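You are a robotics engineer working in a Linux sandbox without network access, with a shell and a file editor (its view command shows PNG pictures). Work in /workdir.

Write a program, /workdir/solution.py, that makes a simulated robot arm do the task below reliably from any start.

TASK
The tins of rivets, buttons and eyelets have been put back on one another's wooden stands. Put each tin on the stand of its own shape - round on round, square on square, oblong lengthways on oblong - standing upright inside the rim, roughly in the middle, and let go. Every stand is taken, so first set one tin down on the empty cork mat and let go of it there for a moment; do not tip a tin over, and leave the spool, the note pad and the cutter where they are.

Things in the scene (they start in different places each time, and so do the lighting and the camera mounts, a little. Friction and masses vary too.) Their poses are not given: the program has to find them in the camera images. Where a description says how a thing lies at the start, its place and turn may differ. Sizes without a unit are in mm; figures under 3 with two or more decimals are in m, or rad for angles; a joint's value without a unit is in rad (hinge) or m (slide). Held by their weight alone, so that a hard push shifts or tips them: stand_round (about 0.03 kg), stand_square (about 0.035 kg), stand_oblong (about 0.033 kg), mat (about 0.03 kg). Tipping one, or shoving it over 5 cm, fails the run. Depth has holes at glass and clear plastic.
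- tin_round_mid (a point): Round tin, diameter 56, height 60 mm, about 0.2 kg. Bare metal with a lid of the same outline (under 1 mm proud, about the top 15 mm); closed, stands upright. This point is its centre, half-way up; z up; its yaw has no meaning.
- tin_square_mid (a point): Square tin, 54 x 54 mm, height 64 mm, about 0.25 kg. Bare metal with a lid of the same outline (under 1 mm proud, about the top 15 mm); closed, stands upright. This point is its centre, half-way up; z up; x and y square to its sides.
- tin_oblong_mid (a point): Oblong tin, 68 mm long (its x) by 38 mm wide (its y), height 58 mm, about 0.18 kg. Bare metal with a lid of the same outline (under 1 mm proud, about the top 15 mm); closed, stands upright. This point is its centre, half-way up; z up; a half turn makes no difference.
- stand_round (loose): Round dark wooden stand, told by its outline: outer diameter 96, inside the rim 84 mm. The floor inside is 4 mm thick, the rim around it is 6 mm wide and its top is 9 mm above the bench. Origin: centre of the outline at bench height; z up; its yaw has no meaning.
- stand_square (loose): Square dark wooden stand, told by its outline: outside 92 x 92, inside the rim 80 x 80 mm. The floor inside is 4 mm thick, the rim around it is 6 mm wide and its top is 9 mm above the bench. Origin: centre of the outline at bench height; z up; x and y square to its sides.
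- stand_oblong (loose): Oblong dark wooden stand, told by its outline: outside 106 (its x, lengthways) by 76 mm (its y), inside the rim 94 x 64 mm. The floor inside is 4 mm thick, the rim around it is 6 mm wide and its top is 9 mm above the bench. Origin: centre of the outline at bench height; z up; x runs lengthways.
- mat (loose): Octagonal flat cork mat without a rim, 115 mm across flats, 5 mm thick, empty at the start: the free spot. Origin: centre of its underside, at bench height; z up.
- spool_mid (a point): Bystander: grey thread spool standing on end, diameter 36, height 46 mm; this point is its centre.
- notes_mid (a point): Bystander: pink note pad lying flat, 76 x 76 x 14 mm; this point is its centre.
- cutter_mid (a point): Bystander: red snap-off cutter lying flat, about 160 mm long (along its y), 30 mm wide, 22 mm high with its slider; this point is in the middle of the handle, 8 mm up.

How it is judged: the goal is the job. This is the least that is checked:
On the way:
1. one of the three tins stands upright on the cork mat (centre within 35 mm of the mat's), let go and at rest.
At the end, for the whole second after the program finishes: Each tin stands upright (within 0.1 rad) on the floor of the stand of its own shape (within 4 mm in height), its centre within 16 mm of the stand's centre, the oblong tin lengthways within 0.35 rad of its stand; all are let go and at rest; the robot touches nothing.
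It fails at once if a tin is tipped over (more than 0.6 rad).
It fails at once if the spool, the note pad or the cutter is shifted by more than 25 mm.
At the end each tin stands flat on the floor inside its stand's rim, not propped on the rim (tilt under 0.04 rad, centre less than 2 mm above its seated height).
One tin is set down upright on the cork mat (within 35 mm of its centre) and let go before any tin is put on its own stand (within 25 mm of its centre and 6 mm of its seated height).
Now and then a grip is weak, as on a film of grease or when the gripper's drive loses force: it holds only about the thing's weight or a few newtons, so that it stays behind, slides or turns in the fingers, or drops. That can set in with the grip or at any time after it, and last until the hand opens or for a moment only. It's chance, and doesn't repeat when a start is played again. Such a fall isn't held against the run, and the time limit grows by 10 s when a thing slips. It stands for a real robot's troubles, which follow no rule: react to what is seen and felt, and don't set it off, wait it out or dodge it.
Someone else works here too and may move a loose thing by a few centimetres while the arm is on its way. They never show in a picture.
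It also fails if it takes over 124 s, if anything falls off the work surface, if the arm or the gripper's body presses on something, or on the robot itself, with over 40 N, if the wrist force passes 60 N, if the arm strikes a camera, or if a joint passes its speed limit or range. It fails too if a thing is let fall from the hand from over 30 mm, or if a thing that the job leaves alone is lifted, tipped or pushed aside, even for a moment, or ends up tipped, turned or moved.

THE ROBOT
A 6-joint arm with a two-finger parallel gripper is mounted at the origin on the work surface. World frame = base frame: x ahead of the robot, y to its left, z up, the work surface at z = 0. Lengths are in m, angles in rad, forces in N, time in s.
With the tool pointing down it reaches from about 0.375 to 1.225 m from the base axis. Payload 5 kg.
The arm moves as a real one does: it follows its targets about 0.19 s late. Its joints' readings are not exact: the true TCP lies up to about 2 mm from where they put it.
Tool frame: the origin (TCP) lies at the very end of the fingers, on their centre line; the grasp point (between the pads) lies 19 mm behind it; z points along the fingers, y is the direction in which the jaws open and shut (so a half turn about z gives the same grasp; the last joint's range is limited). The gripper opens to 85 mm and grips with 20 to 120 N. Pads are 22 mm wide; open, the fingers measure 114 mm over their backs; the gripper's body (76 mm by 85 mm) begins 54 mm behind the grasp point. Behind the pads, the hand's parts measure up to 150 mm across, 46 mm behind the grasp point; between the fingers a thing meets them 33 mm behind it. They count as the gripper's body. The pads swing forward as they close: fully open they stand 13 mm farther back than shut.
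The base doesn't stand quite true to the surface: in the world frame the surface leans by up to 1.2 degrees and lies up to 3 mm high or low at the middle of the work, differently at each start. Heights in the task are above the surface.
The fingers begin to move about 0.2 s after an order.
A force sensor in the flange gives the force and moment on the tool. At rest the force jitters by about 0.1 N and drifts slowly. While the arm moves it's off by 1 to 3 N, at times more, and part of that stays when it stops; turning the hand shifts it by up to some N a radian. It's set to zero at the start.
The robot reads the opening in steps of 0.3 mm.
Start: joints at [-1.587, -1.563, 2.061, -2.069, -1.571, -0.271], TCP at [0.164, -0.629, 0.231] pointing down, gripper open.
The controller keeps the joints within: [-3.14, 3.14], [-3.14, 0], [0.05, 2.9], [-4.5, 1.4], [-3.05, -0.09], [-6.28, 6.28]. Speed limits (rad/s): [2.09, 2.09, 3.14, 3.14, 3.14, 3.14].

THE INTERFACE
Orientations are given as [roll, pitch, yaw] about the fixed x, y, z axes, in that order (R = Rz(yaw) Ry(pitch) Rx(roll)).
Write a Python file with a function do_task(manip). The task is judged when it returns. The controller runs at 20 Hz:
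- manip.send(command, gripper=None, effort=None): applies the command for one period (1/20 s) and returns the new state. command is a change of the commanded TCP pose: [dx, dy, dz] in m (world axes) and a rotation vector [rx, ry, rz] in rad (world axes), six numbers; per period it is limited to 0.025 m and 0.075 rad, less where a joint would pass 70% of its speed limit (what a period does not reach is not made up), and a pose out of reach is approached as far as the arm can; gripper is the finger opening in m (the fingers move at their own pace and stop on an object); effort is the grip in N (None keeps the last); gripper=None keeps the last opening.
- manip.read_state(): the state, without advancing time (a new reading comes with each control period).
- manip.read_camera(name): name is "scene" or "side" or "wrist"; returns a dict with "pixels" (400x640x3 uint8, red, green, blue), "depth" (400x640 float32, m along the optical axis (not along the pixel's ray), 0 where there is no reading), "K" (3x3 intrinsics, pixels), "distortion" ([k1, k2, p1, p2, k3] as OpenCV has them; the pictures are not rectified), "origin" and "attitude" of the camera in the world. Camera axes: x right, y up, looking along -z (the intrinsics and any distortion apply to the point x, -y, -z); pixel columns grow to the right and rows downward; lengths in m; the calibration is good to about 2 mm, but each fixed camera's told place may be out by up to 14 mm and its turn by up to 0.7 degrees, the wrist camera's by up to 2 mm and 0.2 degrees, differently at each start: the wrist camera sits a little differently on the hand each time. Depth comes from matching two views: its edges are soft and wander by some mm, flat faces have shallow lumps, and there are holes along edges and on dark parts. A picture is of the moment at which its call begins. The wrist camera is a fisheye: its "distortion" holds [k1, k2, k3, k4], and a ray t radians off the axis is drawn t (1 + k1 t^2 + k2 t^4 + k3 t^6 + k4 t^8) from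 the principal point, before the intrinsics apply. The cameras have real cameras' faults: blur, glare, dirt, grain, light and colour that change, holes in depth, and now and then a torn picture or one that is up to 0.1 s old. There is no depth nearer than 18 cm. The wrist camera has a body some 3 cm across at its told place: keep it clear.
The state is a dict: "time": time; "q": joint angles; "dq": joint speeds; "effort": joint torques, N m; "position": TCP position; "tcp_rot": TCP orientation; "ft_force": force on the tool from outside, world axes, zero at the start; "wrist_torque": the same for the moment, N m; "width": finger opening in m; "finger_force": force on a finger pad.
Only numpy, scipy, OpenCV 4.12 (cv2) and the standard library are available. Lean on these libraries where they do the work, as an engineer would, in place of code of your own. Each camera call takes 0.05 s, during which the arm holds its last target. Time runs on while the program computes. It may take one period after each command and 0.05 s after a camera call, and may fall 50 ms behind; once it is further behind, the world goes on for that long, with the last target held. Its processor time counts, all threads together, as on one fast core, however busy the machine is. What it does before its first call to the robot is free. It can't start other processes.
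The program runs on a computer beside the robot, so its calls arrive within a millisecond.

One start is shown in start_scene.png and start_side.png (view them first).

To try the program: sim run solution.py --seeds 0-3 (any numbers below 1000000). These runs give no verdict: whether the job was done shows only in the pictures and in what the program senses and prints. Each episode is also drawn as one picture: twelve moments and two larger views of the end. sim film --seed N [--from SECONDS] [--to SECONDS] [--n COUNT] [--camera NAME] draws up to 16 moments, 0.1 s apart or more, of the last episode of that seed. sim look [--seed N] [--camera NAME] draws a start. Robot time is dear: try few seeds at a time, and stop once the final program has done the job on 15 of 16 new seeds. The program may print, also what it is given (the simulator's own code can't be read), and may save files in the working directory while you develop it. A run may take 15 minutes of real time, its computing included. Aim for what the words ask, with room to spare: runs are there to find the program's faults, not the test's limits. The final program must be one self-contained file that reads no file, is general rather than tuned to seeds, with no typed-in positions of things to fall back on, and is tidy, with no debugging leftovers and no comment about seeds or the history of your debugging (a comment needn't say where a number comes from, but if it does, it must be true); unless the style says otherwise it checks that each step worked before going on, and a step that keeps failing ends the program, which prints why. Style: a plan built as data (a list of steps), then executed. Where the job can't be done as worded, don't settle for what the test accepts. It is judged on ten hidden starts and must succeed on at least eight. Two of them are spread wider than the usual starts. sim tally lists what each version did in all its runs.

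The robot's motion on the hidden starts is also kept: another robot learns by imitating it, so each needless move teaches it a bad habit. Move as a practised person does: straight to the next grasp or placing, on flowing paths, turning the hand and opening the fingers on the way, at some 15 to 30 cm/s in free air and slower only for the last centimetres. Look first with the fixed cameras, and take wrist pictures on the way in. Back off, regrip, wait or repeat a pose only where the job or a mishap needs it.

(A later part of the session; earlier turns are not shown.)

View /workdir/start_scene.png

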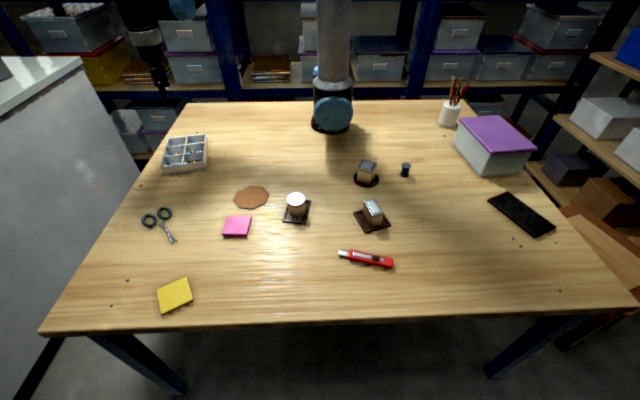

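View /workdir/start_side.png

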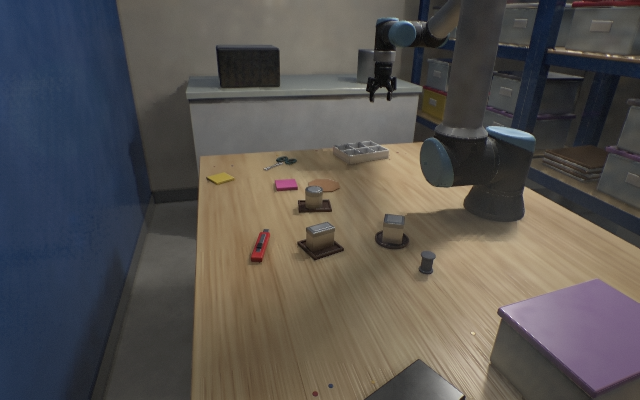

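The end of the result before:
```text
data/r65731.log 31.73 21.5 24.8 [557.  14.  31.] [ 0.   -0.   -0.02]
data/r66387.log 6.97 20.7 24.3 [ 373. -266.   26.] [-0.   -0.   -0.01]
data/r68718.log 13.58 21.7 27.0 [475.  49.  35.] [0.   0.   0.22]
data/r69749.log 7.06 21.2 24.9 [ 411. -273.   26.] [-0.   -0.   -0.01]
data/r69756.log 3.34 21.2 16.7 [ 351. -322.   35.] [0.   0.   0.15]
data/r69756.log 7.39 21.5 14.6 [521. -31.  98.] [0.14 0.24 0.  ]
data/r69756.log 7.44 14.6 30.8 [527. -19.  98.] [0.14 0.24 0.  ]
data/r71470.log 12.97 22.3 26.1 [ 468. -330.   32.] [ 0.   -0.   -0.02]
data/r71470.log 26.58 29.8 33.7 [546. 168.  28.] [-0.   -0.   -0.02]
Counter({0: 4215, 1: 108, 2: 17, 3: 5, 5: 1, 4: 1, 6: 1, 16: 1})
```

```bash
cd /workdir; sim run solution.py --seeds 200-207
```

```text
seed 200: ran (27.45 s, 0.25 s of it while the program computed)
  peaks (forces smoothed over 0.04 s; joint_speed as a share of its limit): {'wrist_N': 19.28, 'joint_speed': 0.42}
  printed:
    7.3 s: oblong tin on mat, 1 mm off
    12.2 s: square tin on square stand, 2 mm off
    15.2 s, place round tin: it slipped out of the fingers
    20.9 s: round tin on round stand, 1 mm off
    26.1 s: oblong tin on oblong stand, 0 mm off
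    Each tin stands on its own stand.
seed 201: ran (27.08 s, 0.28 s of it while the program computed)
  peaks (forces smoothed over 0.04 s; joint_speed as a share of its limit): {'wrist_N': 18.24, 'joint_speed': 0.31}
  printed:
    6.6 s: square tin on mat, 0 mm off
    13.8 s: round tin on round stand, 0 mm off
    19.5 s: oblong tin on oblong stand, 0 mm off
    25.7 s: square tin on square stand, 1 mm off
    Each tin stands on its own stand.
seed 202: ran (28.12 s, 0.22 s of it while the program computed)
  peaks (forces smoothed over 0.04 s; joint_speed as a share of its limit): {'wrist_N': 23.86, 'joint_speed': 0.48}
  printed:
    7.3 s: square tin on mat, 1 mm off
    14.1 s: round tin on round stand, 1 mm off
    21.2 s: oblong tin on oblong stand, 0 mm off
    26.7 s: square tin on square stand, 0 mm off
    Each tin stands on its own stand.
seed 203: ran (32.82 s, 0.28 s of it while the program computed)
  peaks (forces smoothed over 0.04 s; joint_speed as a share of its limit): {'wrist_N': 22.23, 'joint_speed': 0.29}; upsets: ['mat was moved 23 mm at 4.8 s']
  printed:
    8.0 s: round tin on mat, 1 mm off
    15.3 s: oblong tin on oblong stand, 2 mm off
    21.6 s: square tin on square stand, 2 mm off
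    27.5 s, place round tin: the grip faded
    31.4 s: round tin on round stand, 1 mm off
    Each tin stands on its own stand.
seed 204: ran (25.32 s, 0.27 s of it while the program computed)
  peaks (forces smoothed over 0.04 s; joint_speed as a share of its limit): {'wrist_N': 17.17, 'joint_speed': 0.41}
  printed:
    6.9 s: square tin on mat, 1 mm off
    12.4 s: round tin on round stand, 1 mm off
    18.4 s: oblong tin on oblong stand, 0 mm off
    23.9 s: square tin on square stand, 0 mm off
    Each tin stands on its own stand.
seed 205: ran (26.28 s, 0.18 s of it while the program computed)
  peaks (forces smoothed over 0.04 s; joint_speed as a share of its limit): {'wrist_N': 21.93, 'joint_speed': 0.47}; upsets: ['mat was moved 21 mm at 4.6 s']
  printed:
    7.5 s: round tin on mat, 0 mm off
    14.0 s: oblong tin on oblong stand, 0 mm off
    19.7 s: square tin on square stand, 0 mm off
    24.9 s: round tin on round stand, 0 mm off
    Each tin stands on its own stand.
seed 206: ran (27.42 s, 0.27 s of it while the program computed)
  peaks (forces smoothed over 0.04 s; joint_speed as a share of its limit): {'wrist_N': 24.14, 'joint_speed': 0.47}; upsets: ['mat was moved 22 mm at 5.1 s']
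  printed:
    8.0 s: square tin on mat, 0 mm off
    14.6 s: round tin on round stand, 0 mm off
    20.2 s: oblong tin on oblong stand, 1 mm off
    26.0 s: square tin on square stand, 1 mm off
    Each tin stands on its own stand.
seed 207: ran (34.48 s, 0.23 s of it while the program computed)
  peaks (forces smoothed over 0.04 s; joint_speed as a share of its limit): {'wrist_N': 16.52, 'joint_speed': 0.46}; upsets: ['mat was moved 16 mm at 6.8 s']
  printed:
    5.0 s, place round tin: the grip faded
    11.1 s: round tin on mat, 0 mm off
    16.8 s, place oblong tin: the grip faded
    20.8 s: oblong tin on oblong stand, 1 mm off
    26.8 s: square tin on square stand, 0 mm off
    33.1 s: round tin on round stand, 0 mm off
    Each tin stands on its own stand.
seed 200 drawn, picture: /workdir/pics/film_57_200.png
seed 201 drawn, picture: /workdir/pics/film_57_201.png
seed 202 drawn, picture: /workdir/pics/film_57_202.png
seed 203 drawn, picture: /workdir/pics/film_57_203.png
seed 204 drawn, picture: /workdir/pics/film_57_204.png
seed 205 drawn, picture: /workdir/pics/film_57_205.png
seed 206 drawn, picture: /workdir/pics/film_57_206.png
seed 207 drawn, picture: /workdir/pics/film_57_207.png
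8 run
```

```bash
cd /workdir; sim run solution.py --seeds 208-215
```

View /workdir/pics/film_57_207.png

```text
seed 208: ran (26.48 s, 0.23 s of it while the program computed)
  peaks (forces smoothed over 0.04 s; joint_speed as a share of its limit): {'wrist_N': 17.54, 'joint_speed': 0.48}
  printed:
    7.4 s: square tin on mat, 1 mm off
    12.8 s: round tin on round stand, 1 mm off
    18.7 s: oblong tin on oblong stand, 6 mm off
    25.1 s: square tin on square stand, 3 mm off
    Each tin stands on its own stand.
seed 209: ran (26.21 s, 0.31 s of it while the program computed)
  peaks (forces smoothed over 0.04 s; joint_speed as a share of its limit): {'wrist_N': 23.77, 'joint_speed': 0.44}
  printed:
    7.7 s: square tin on mat, 0 mm off
    13.1 s: round tin on round stand, 0 mm off
    19.6 s: oblong tin on oblong stand, 1 mm off
    24.8 s: square tin on square stand, 1 mm off
    Each tin stands on its own stand.
seed 210: ran (28.19 s, 0.24 s of it while the program computed)
  peaks (forces smoothed over 0.04 s; joint_speed as a share of its limit): {'wrist_N': 17.93, 'joint_speed': 0.47}; upsets: ['mat was moved 23 mm at 6.0 s']
  printed:
    8.7 s: square tin on mat, 1 mm off
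    13.9 s: round tin on round stand, 1 mm off
    20.0 s: oblong tin on oblong stand, 1 mm off
    26.8 s: square tin on square stand, 1 mm off
    Each tin stands on its own stand.
seed 211: ran (27.01 s, 0.26 s of it while the program computed)
  peaks (forces smoothed over 0.04 s; joint_speed as a share of its limit): {'wrist_N': 22.01, 'joint_speed': 0.47}; upsets: ['mat was moved 22 mm at 5.5 s']
  printed:
    8.5 s: square tin on mat, 0 mm off
    14.3 s: round tin on round stand, 1 mm off
    20.1 s: oblong tin on oblong stand, 1 mm off
    25.6 s: square tin on square stand, 1 mm off
    Each tin stands on its own stand.
seed 212: ran (30.02 s, 0.27 s of it while the program computed)
  peaks (forces smoothed over 0.04 s; joint_speed as a share of its limit): {'wrist_N': 19.35, 'joint_speed': 0.47}
  printed:
    8.6 s: round tin on mat, 0 mm off
    10.0 s, pick oblong tin: it is not where it was
    16.3 s: oblong tin on oblong stand, 0 mm off
    22.0 s: square tin on square stand, 1 mm off
    28.7 s: round tin on round stand, 1 mm off
    Each tin stands on its own stand.
seed 213: ran (27.29 s, 0.34 s of it while the program computed)
  peaks (forces smoothed over 0.04 s; joint_speed as a share of its limit): {'wrist_N': 20.84, 'joint_speed': 0.45}
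  printed:
    7.3 s: square tin on mat, 1 mm off
    13.5 s: round tin on round stand, 1 mm off
    19.8 s: oblong tin on oblong stand, 0 mm off
    25.9 s: square tin on square stand, 2 mm off
    Each tin stands on its own stand.
seed 214: ran (26.26 s, 0.21 s of it while the program computed)
  peaks (forces smoothed over 0.04 s; joint_speed as a share of its limit): {'wrist_N': 20.47, 'joint_speed': 0.35}; upsets: ['mat was moved 24 mm at 4.6 s']
  printed:
    7.3 s: oblong tin on mat, 1 mm off
    12.9 s: square tin on square stand, 2 mm off
    19.5 s: round tin on round stand, 1 mm off
    24.9 s: oblong tin on oblong stand, 1 mm off
    Each tin stands on its own stand.
seed 215: ran (28.65 s, 0.3 s of it while the program computed)
  peaks (forces smoothed over 0.04 s; joint_speed as a share of its limit): {'wrist_N': 17.97, 'joint_speed': 0.31}; upsets: ['mat was moved 25 mm at 1.7 s']
  printed:
    8.5 s: round tin on mat, 1 mm off
    14.2 s: oblong tin on oblong stand, 2 mm off
    20.1 s: square tin on square stand, 1 mm off
    27.2 s: round tin on round stand, 0 mm off
    Each tin stands on its own stand.
seed 208 drawn, picture: /workdir/pics/film_65_208.png
seed 209 drawn, picture: /workdir/pics/film_65_209.png
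seed 210 drawn, picture: /workdir/pics/film_65_210.png
seed 211 drawn, picture: /workdir/pics/film_65_211.png
seed 212 drawn, picture: /workdir/pics/film_65_212.png
seed 213 drawn, picture: /workdir/pics/film_65_213.png
seed 214 drawn, picture: /workdir/pics/film_65_214.png
seed 215 drawn, picture: /workdir/pics/film_65_215.png
8 run
```

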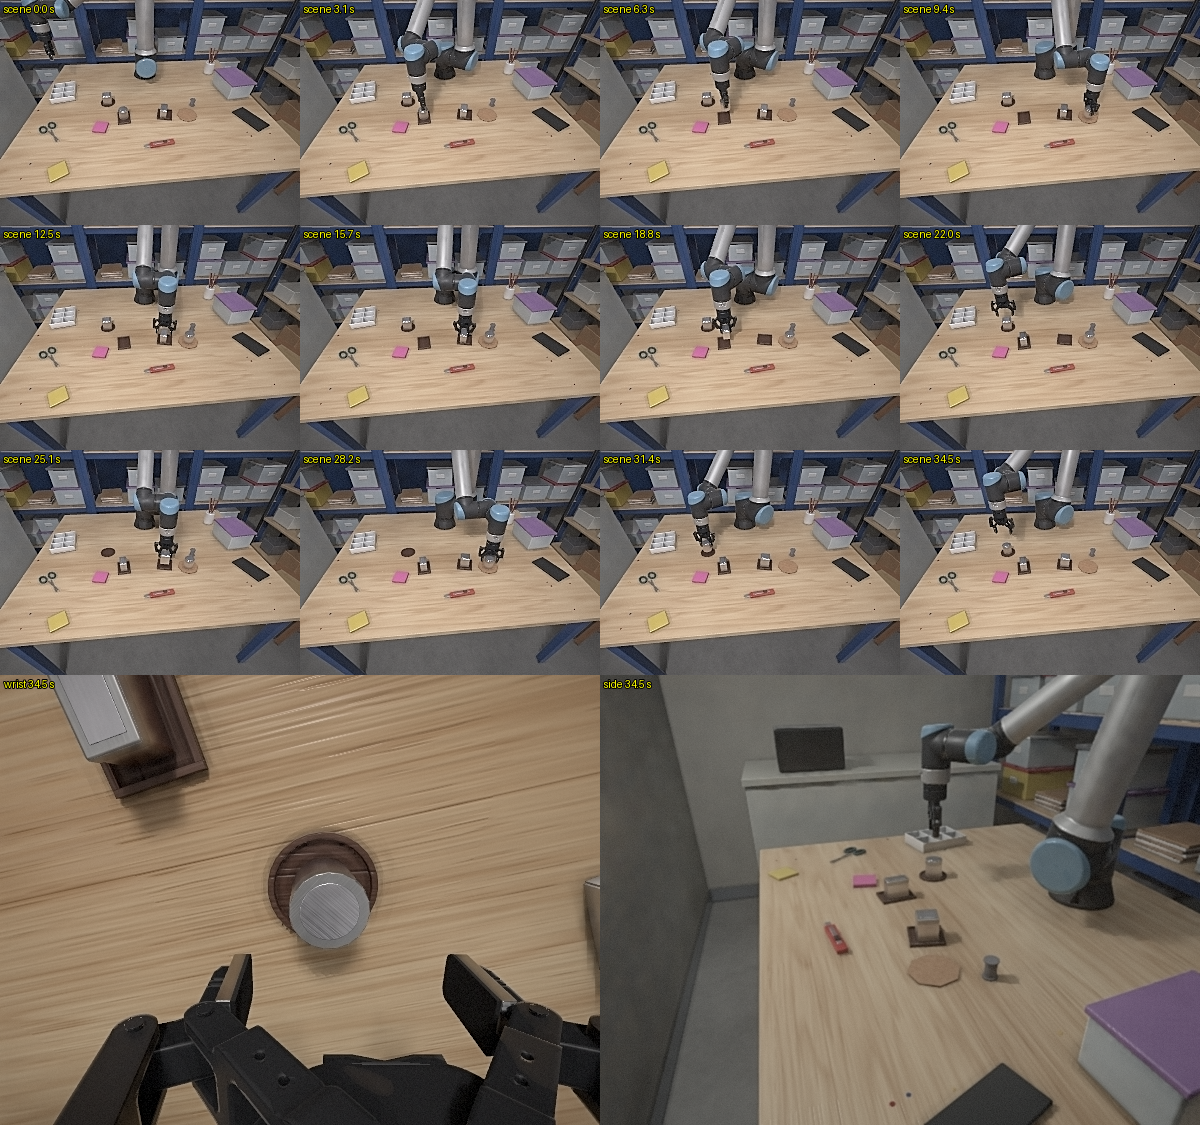

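```bash
cd /workdir; python3 - <<'E'
import cv2,numpy as np
for n,(k,r) in enumerate(((57,range(200,208)),(65,range(208,216)))):
    T=[]
    for s in r:
        im=cv2.imread(f'pics/film_{k}_{s}.png'); t=cv2.resize(im[675:],(900,338)); cv2.putText(t,str(s),(380,30),0,1,(0,255,255),2); T.append(t)
    cv2.imwrite(f'pics/ends{n}.png',np.vstack([np.hstack(T[i:i+2]) for i in range(0,8,2)]))
E
sim film --seed 212 --from 8.4 --to 11.4 --n 16 --camera wrist; sim tally | tail -3
```

View /workdir/pics/ends0.png

View /workdir/pics/ends1.png

```text
picture: /workdir/pics/part_3_212.png
version 8, solution.py: 8 runs, on seeds 100-107; peak wrist force 62 N, highest fall 0 mm, largest shift of a thing to be left alone 0 mm
version 9, devi.py: 2 runs, on seeds 102-103; peak wrist force 18 N, highest fall 3 mm, largest shift of a thing to be left alone 0 mm
version 10, solution.py as it stands: 16 runs, on seeds 200-215; peak wrist force 24 N, highest fall 0 mm, largest shift of a thing to be left alone 0 mm
```

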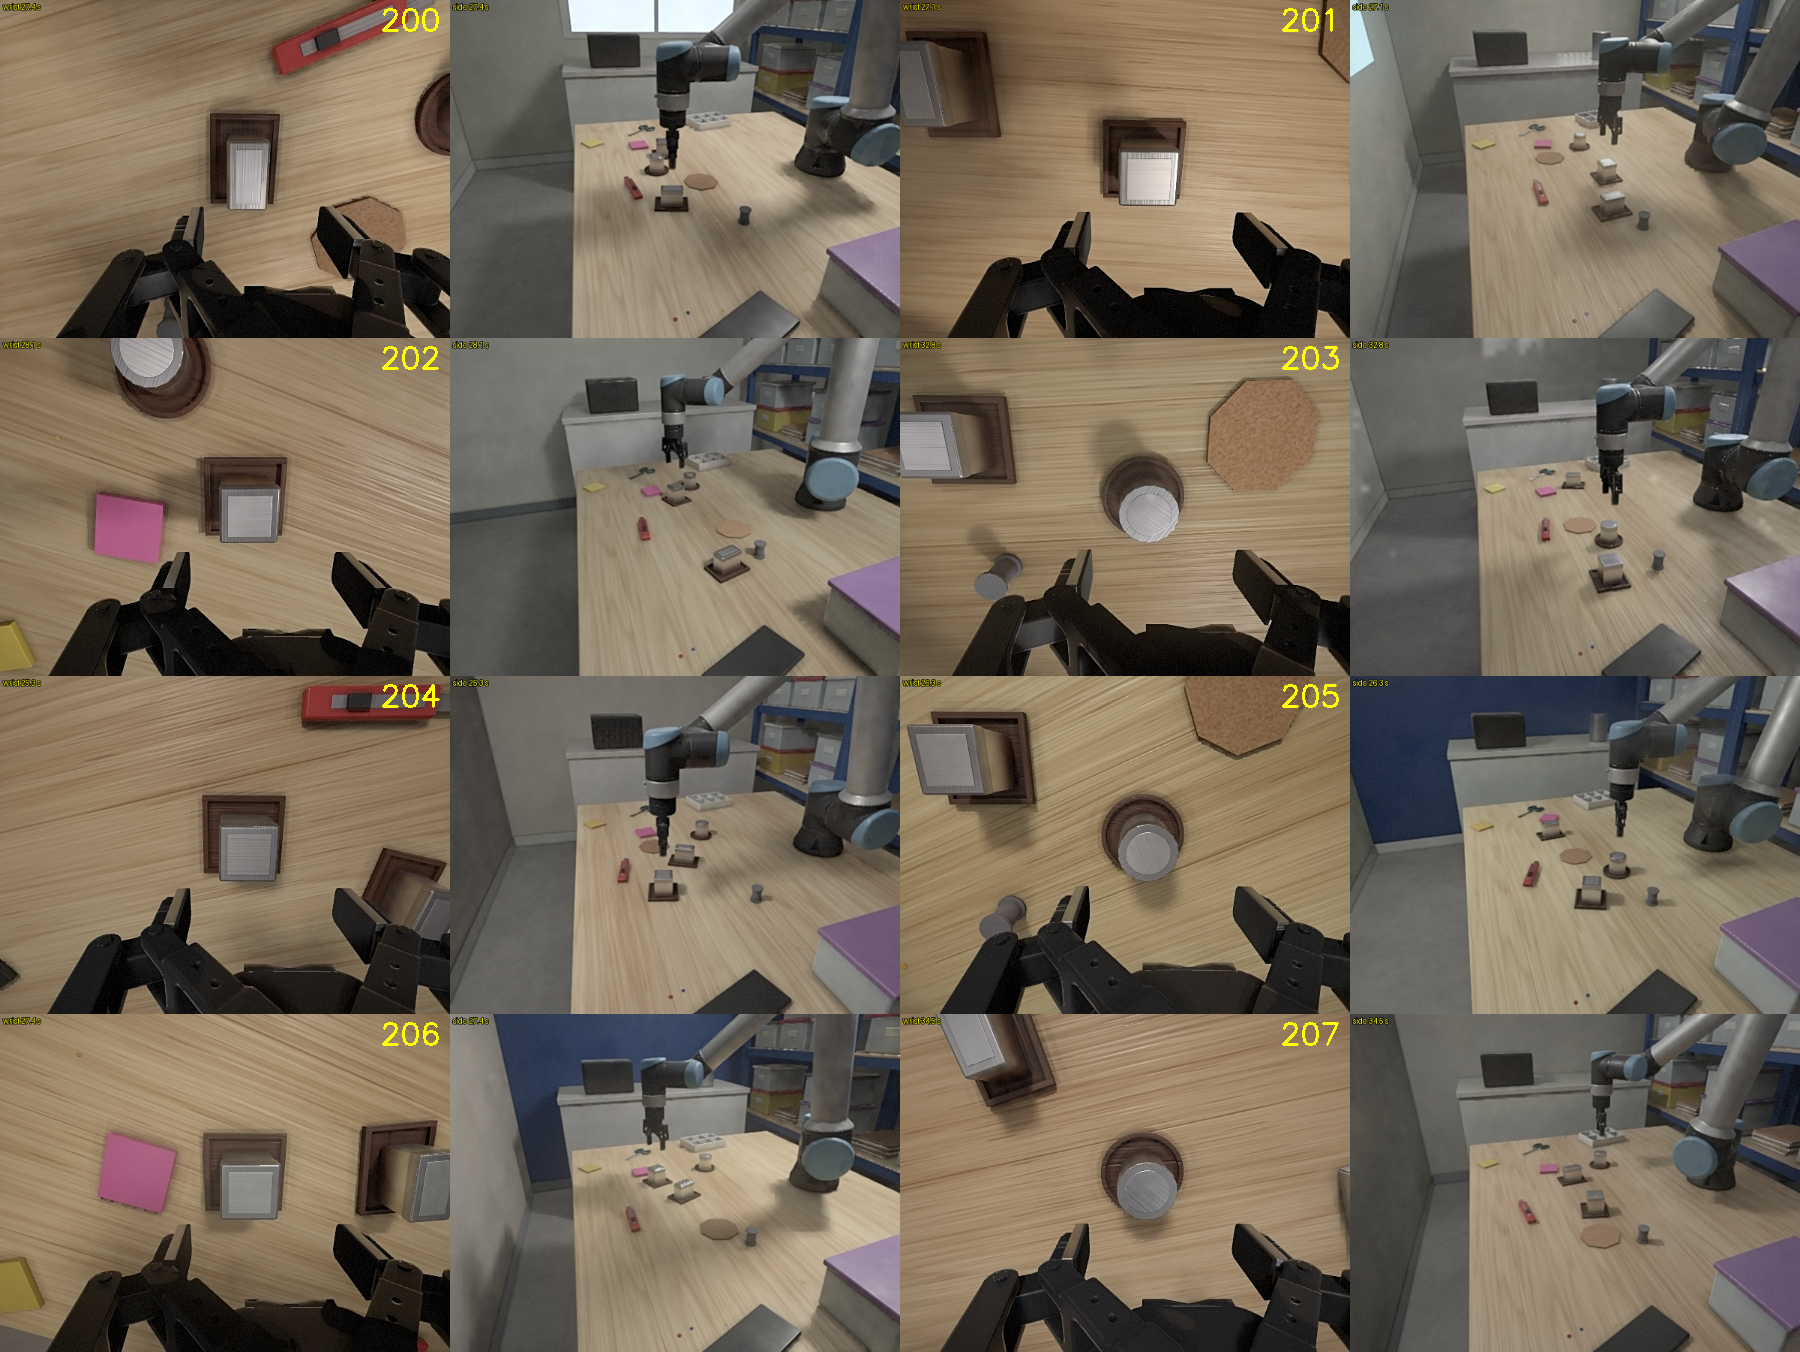

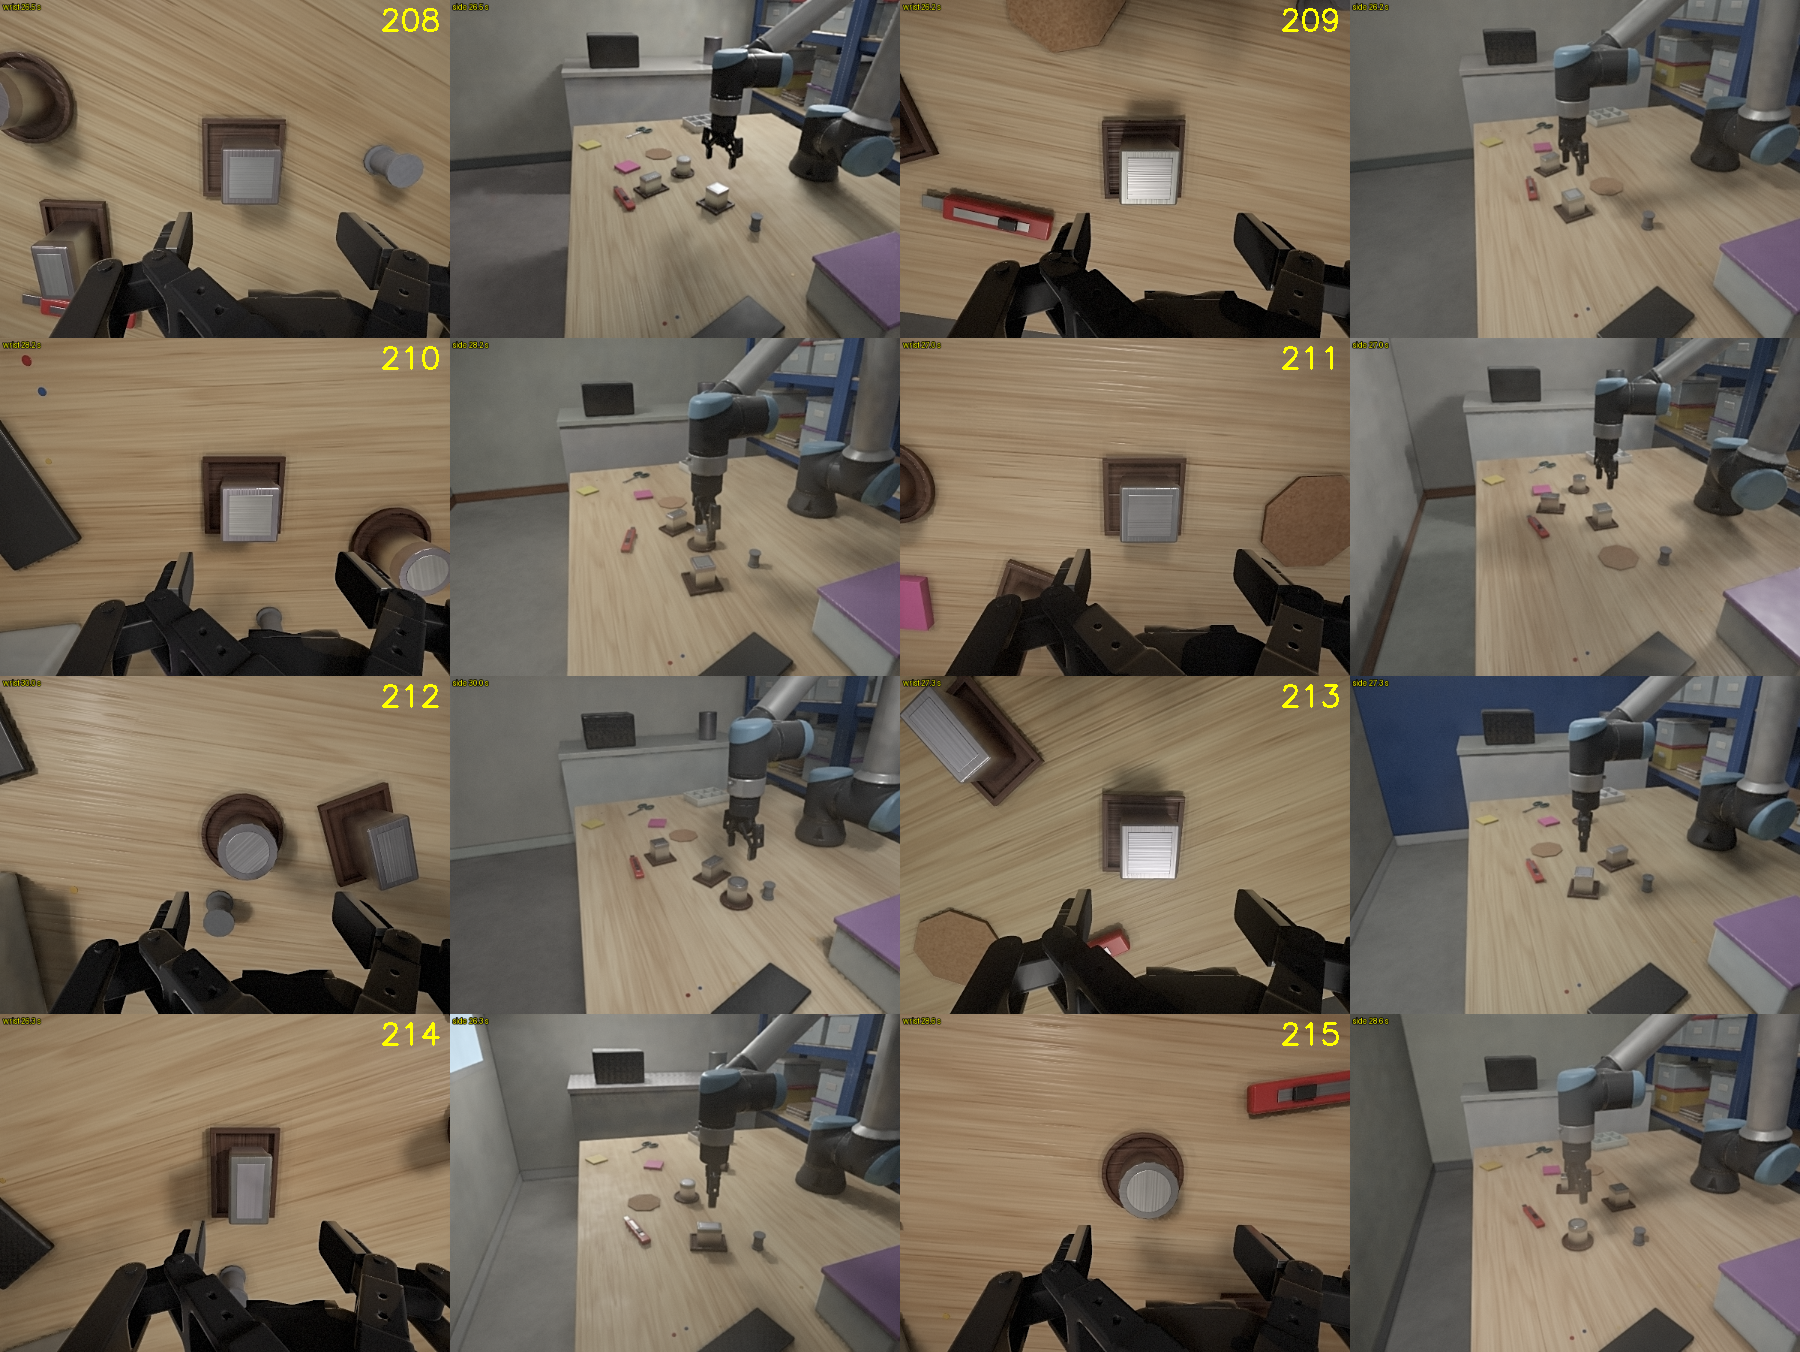

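View /workdir/pics/part_3_212.png

```bash
cd /workdir; grep -n -i -E "seed|debug|open\(|pickle|TODO" solution.py; python3 -m pyflakes solution.py 2>&1 | head -5; wc -l solution.py
```

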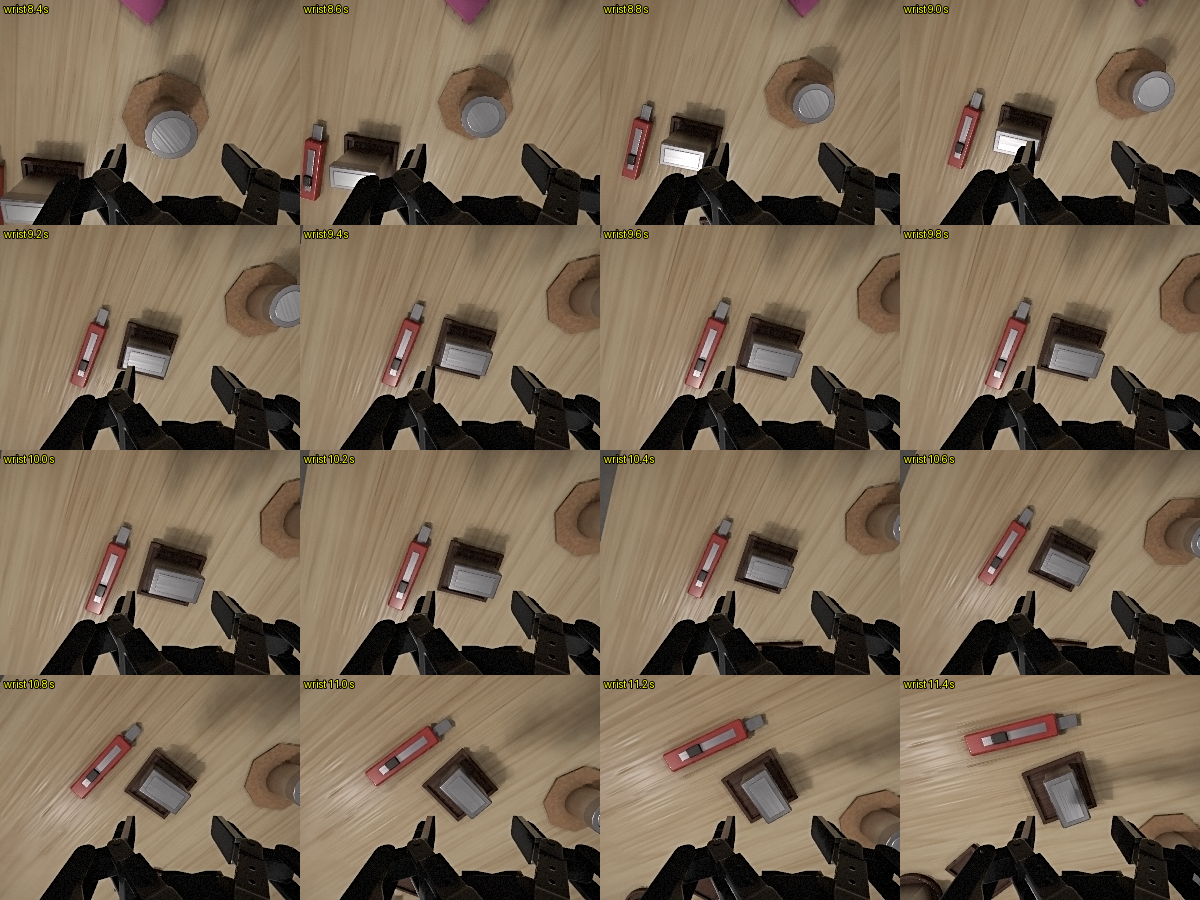

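```text
1058 solution.py
```

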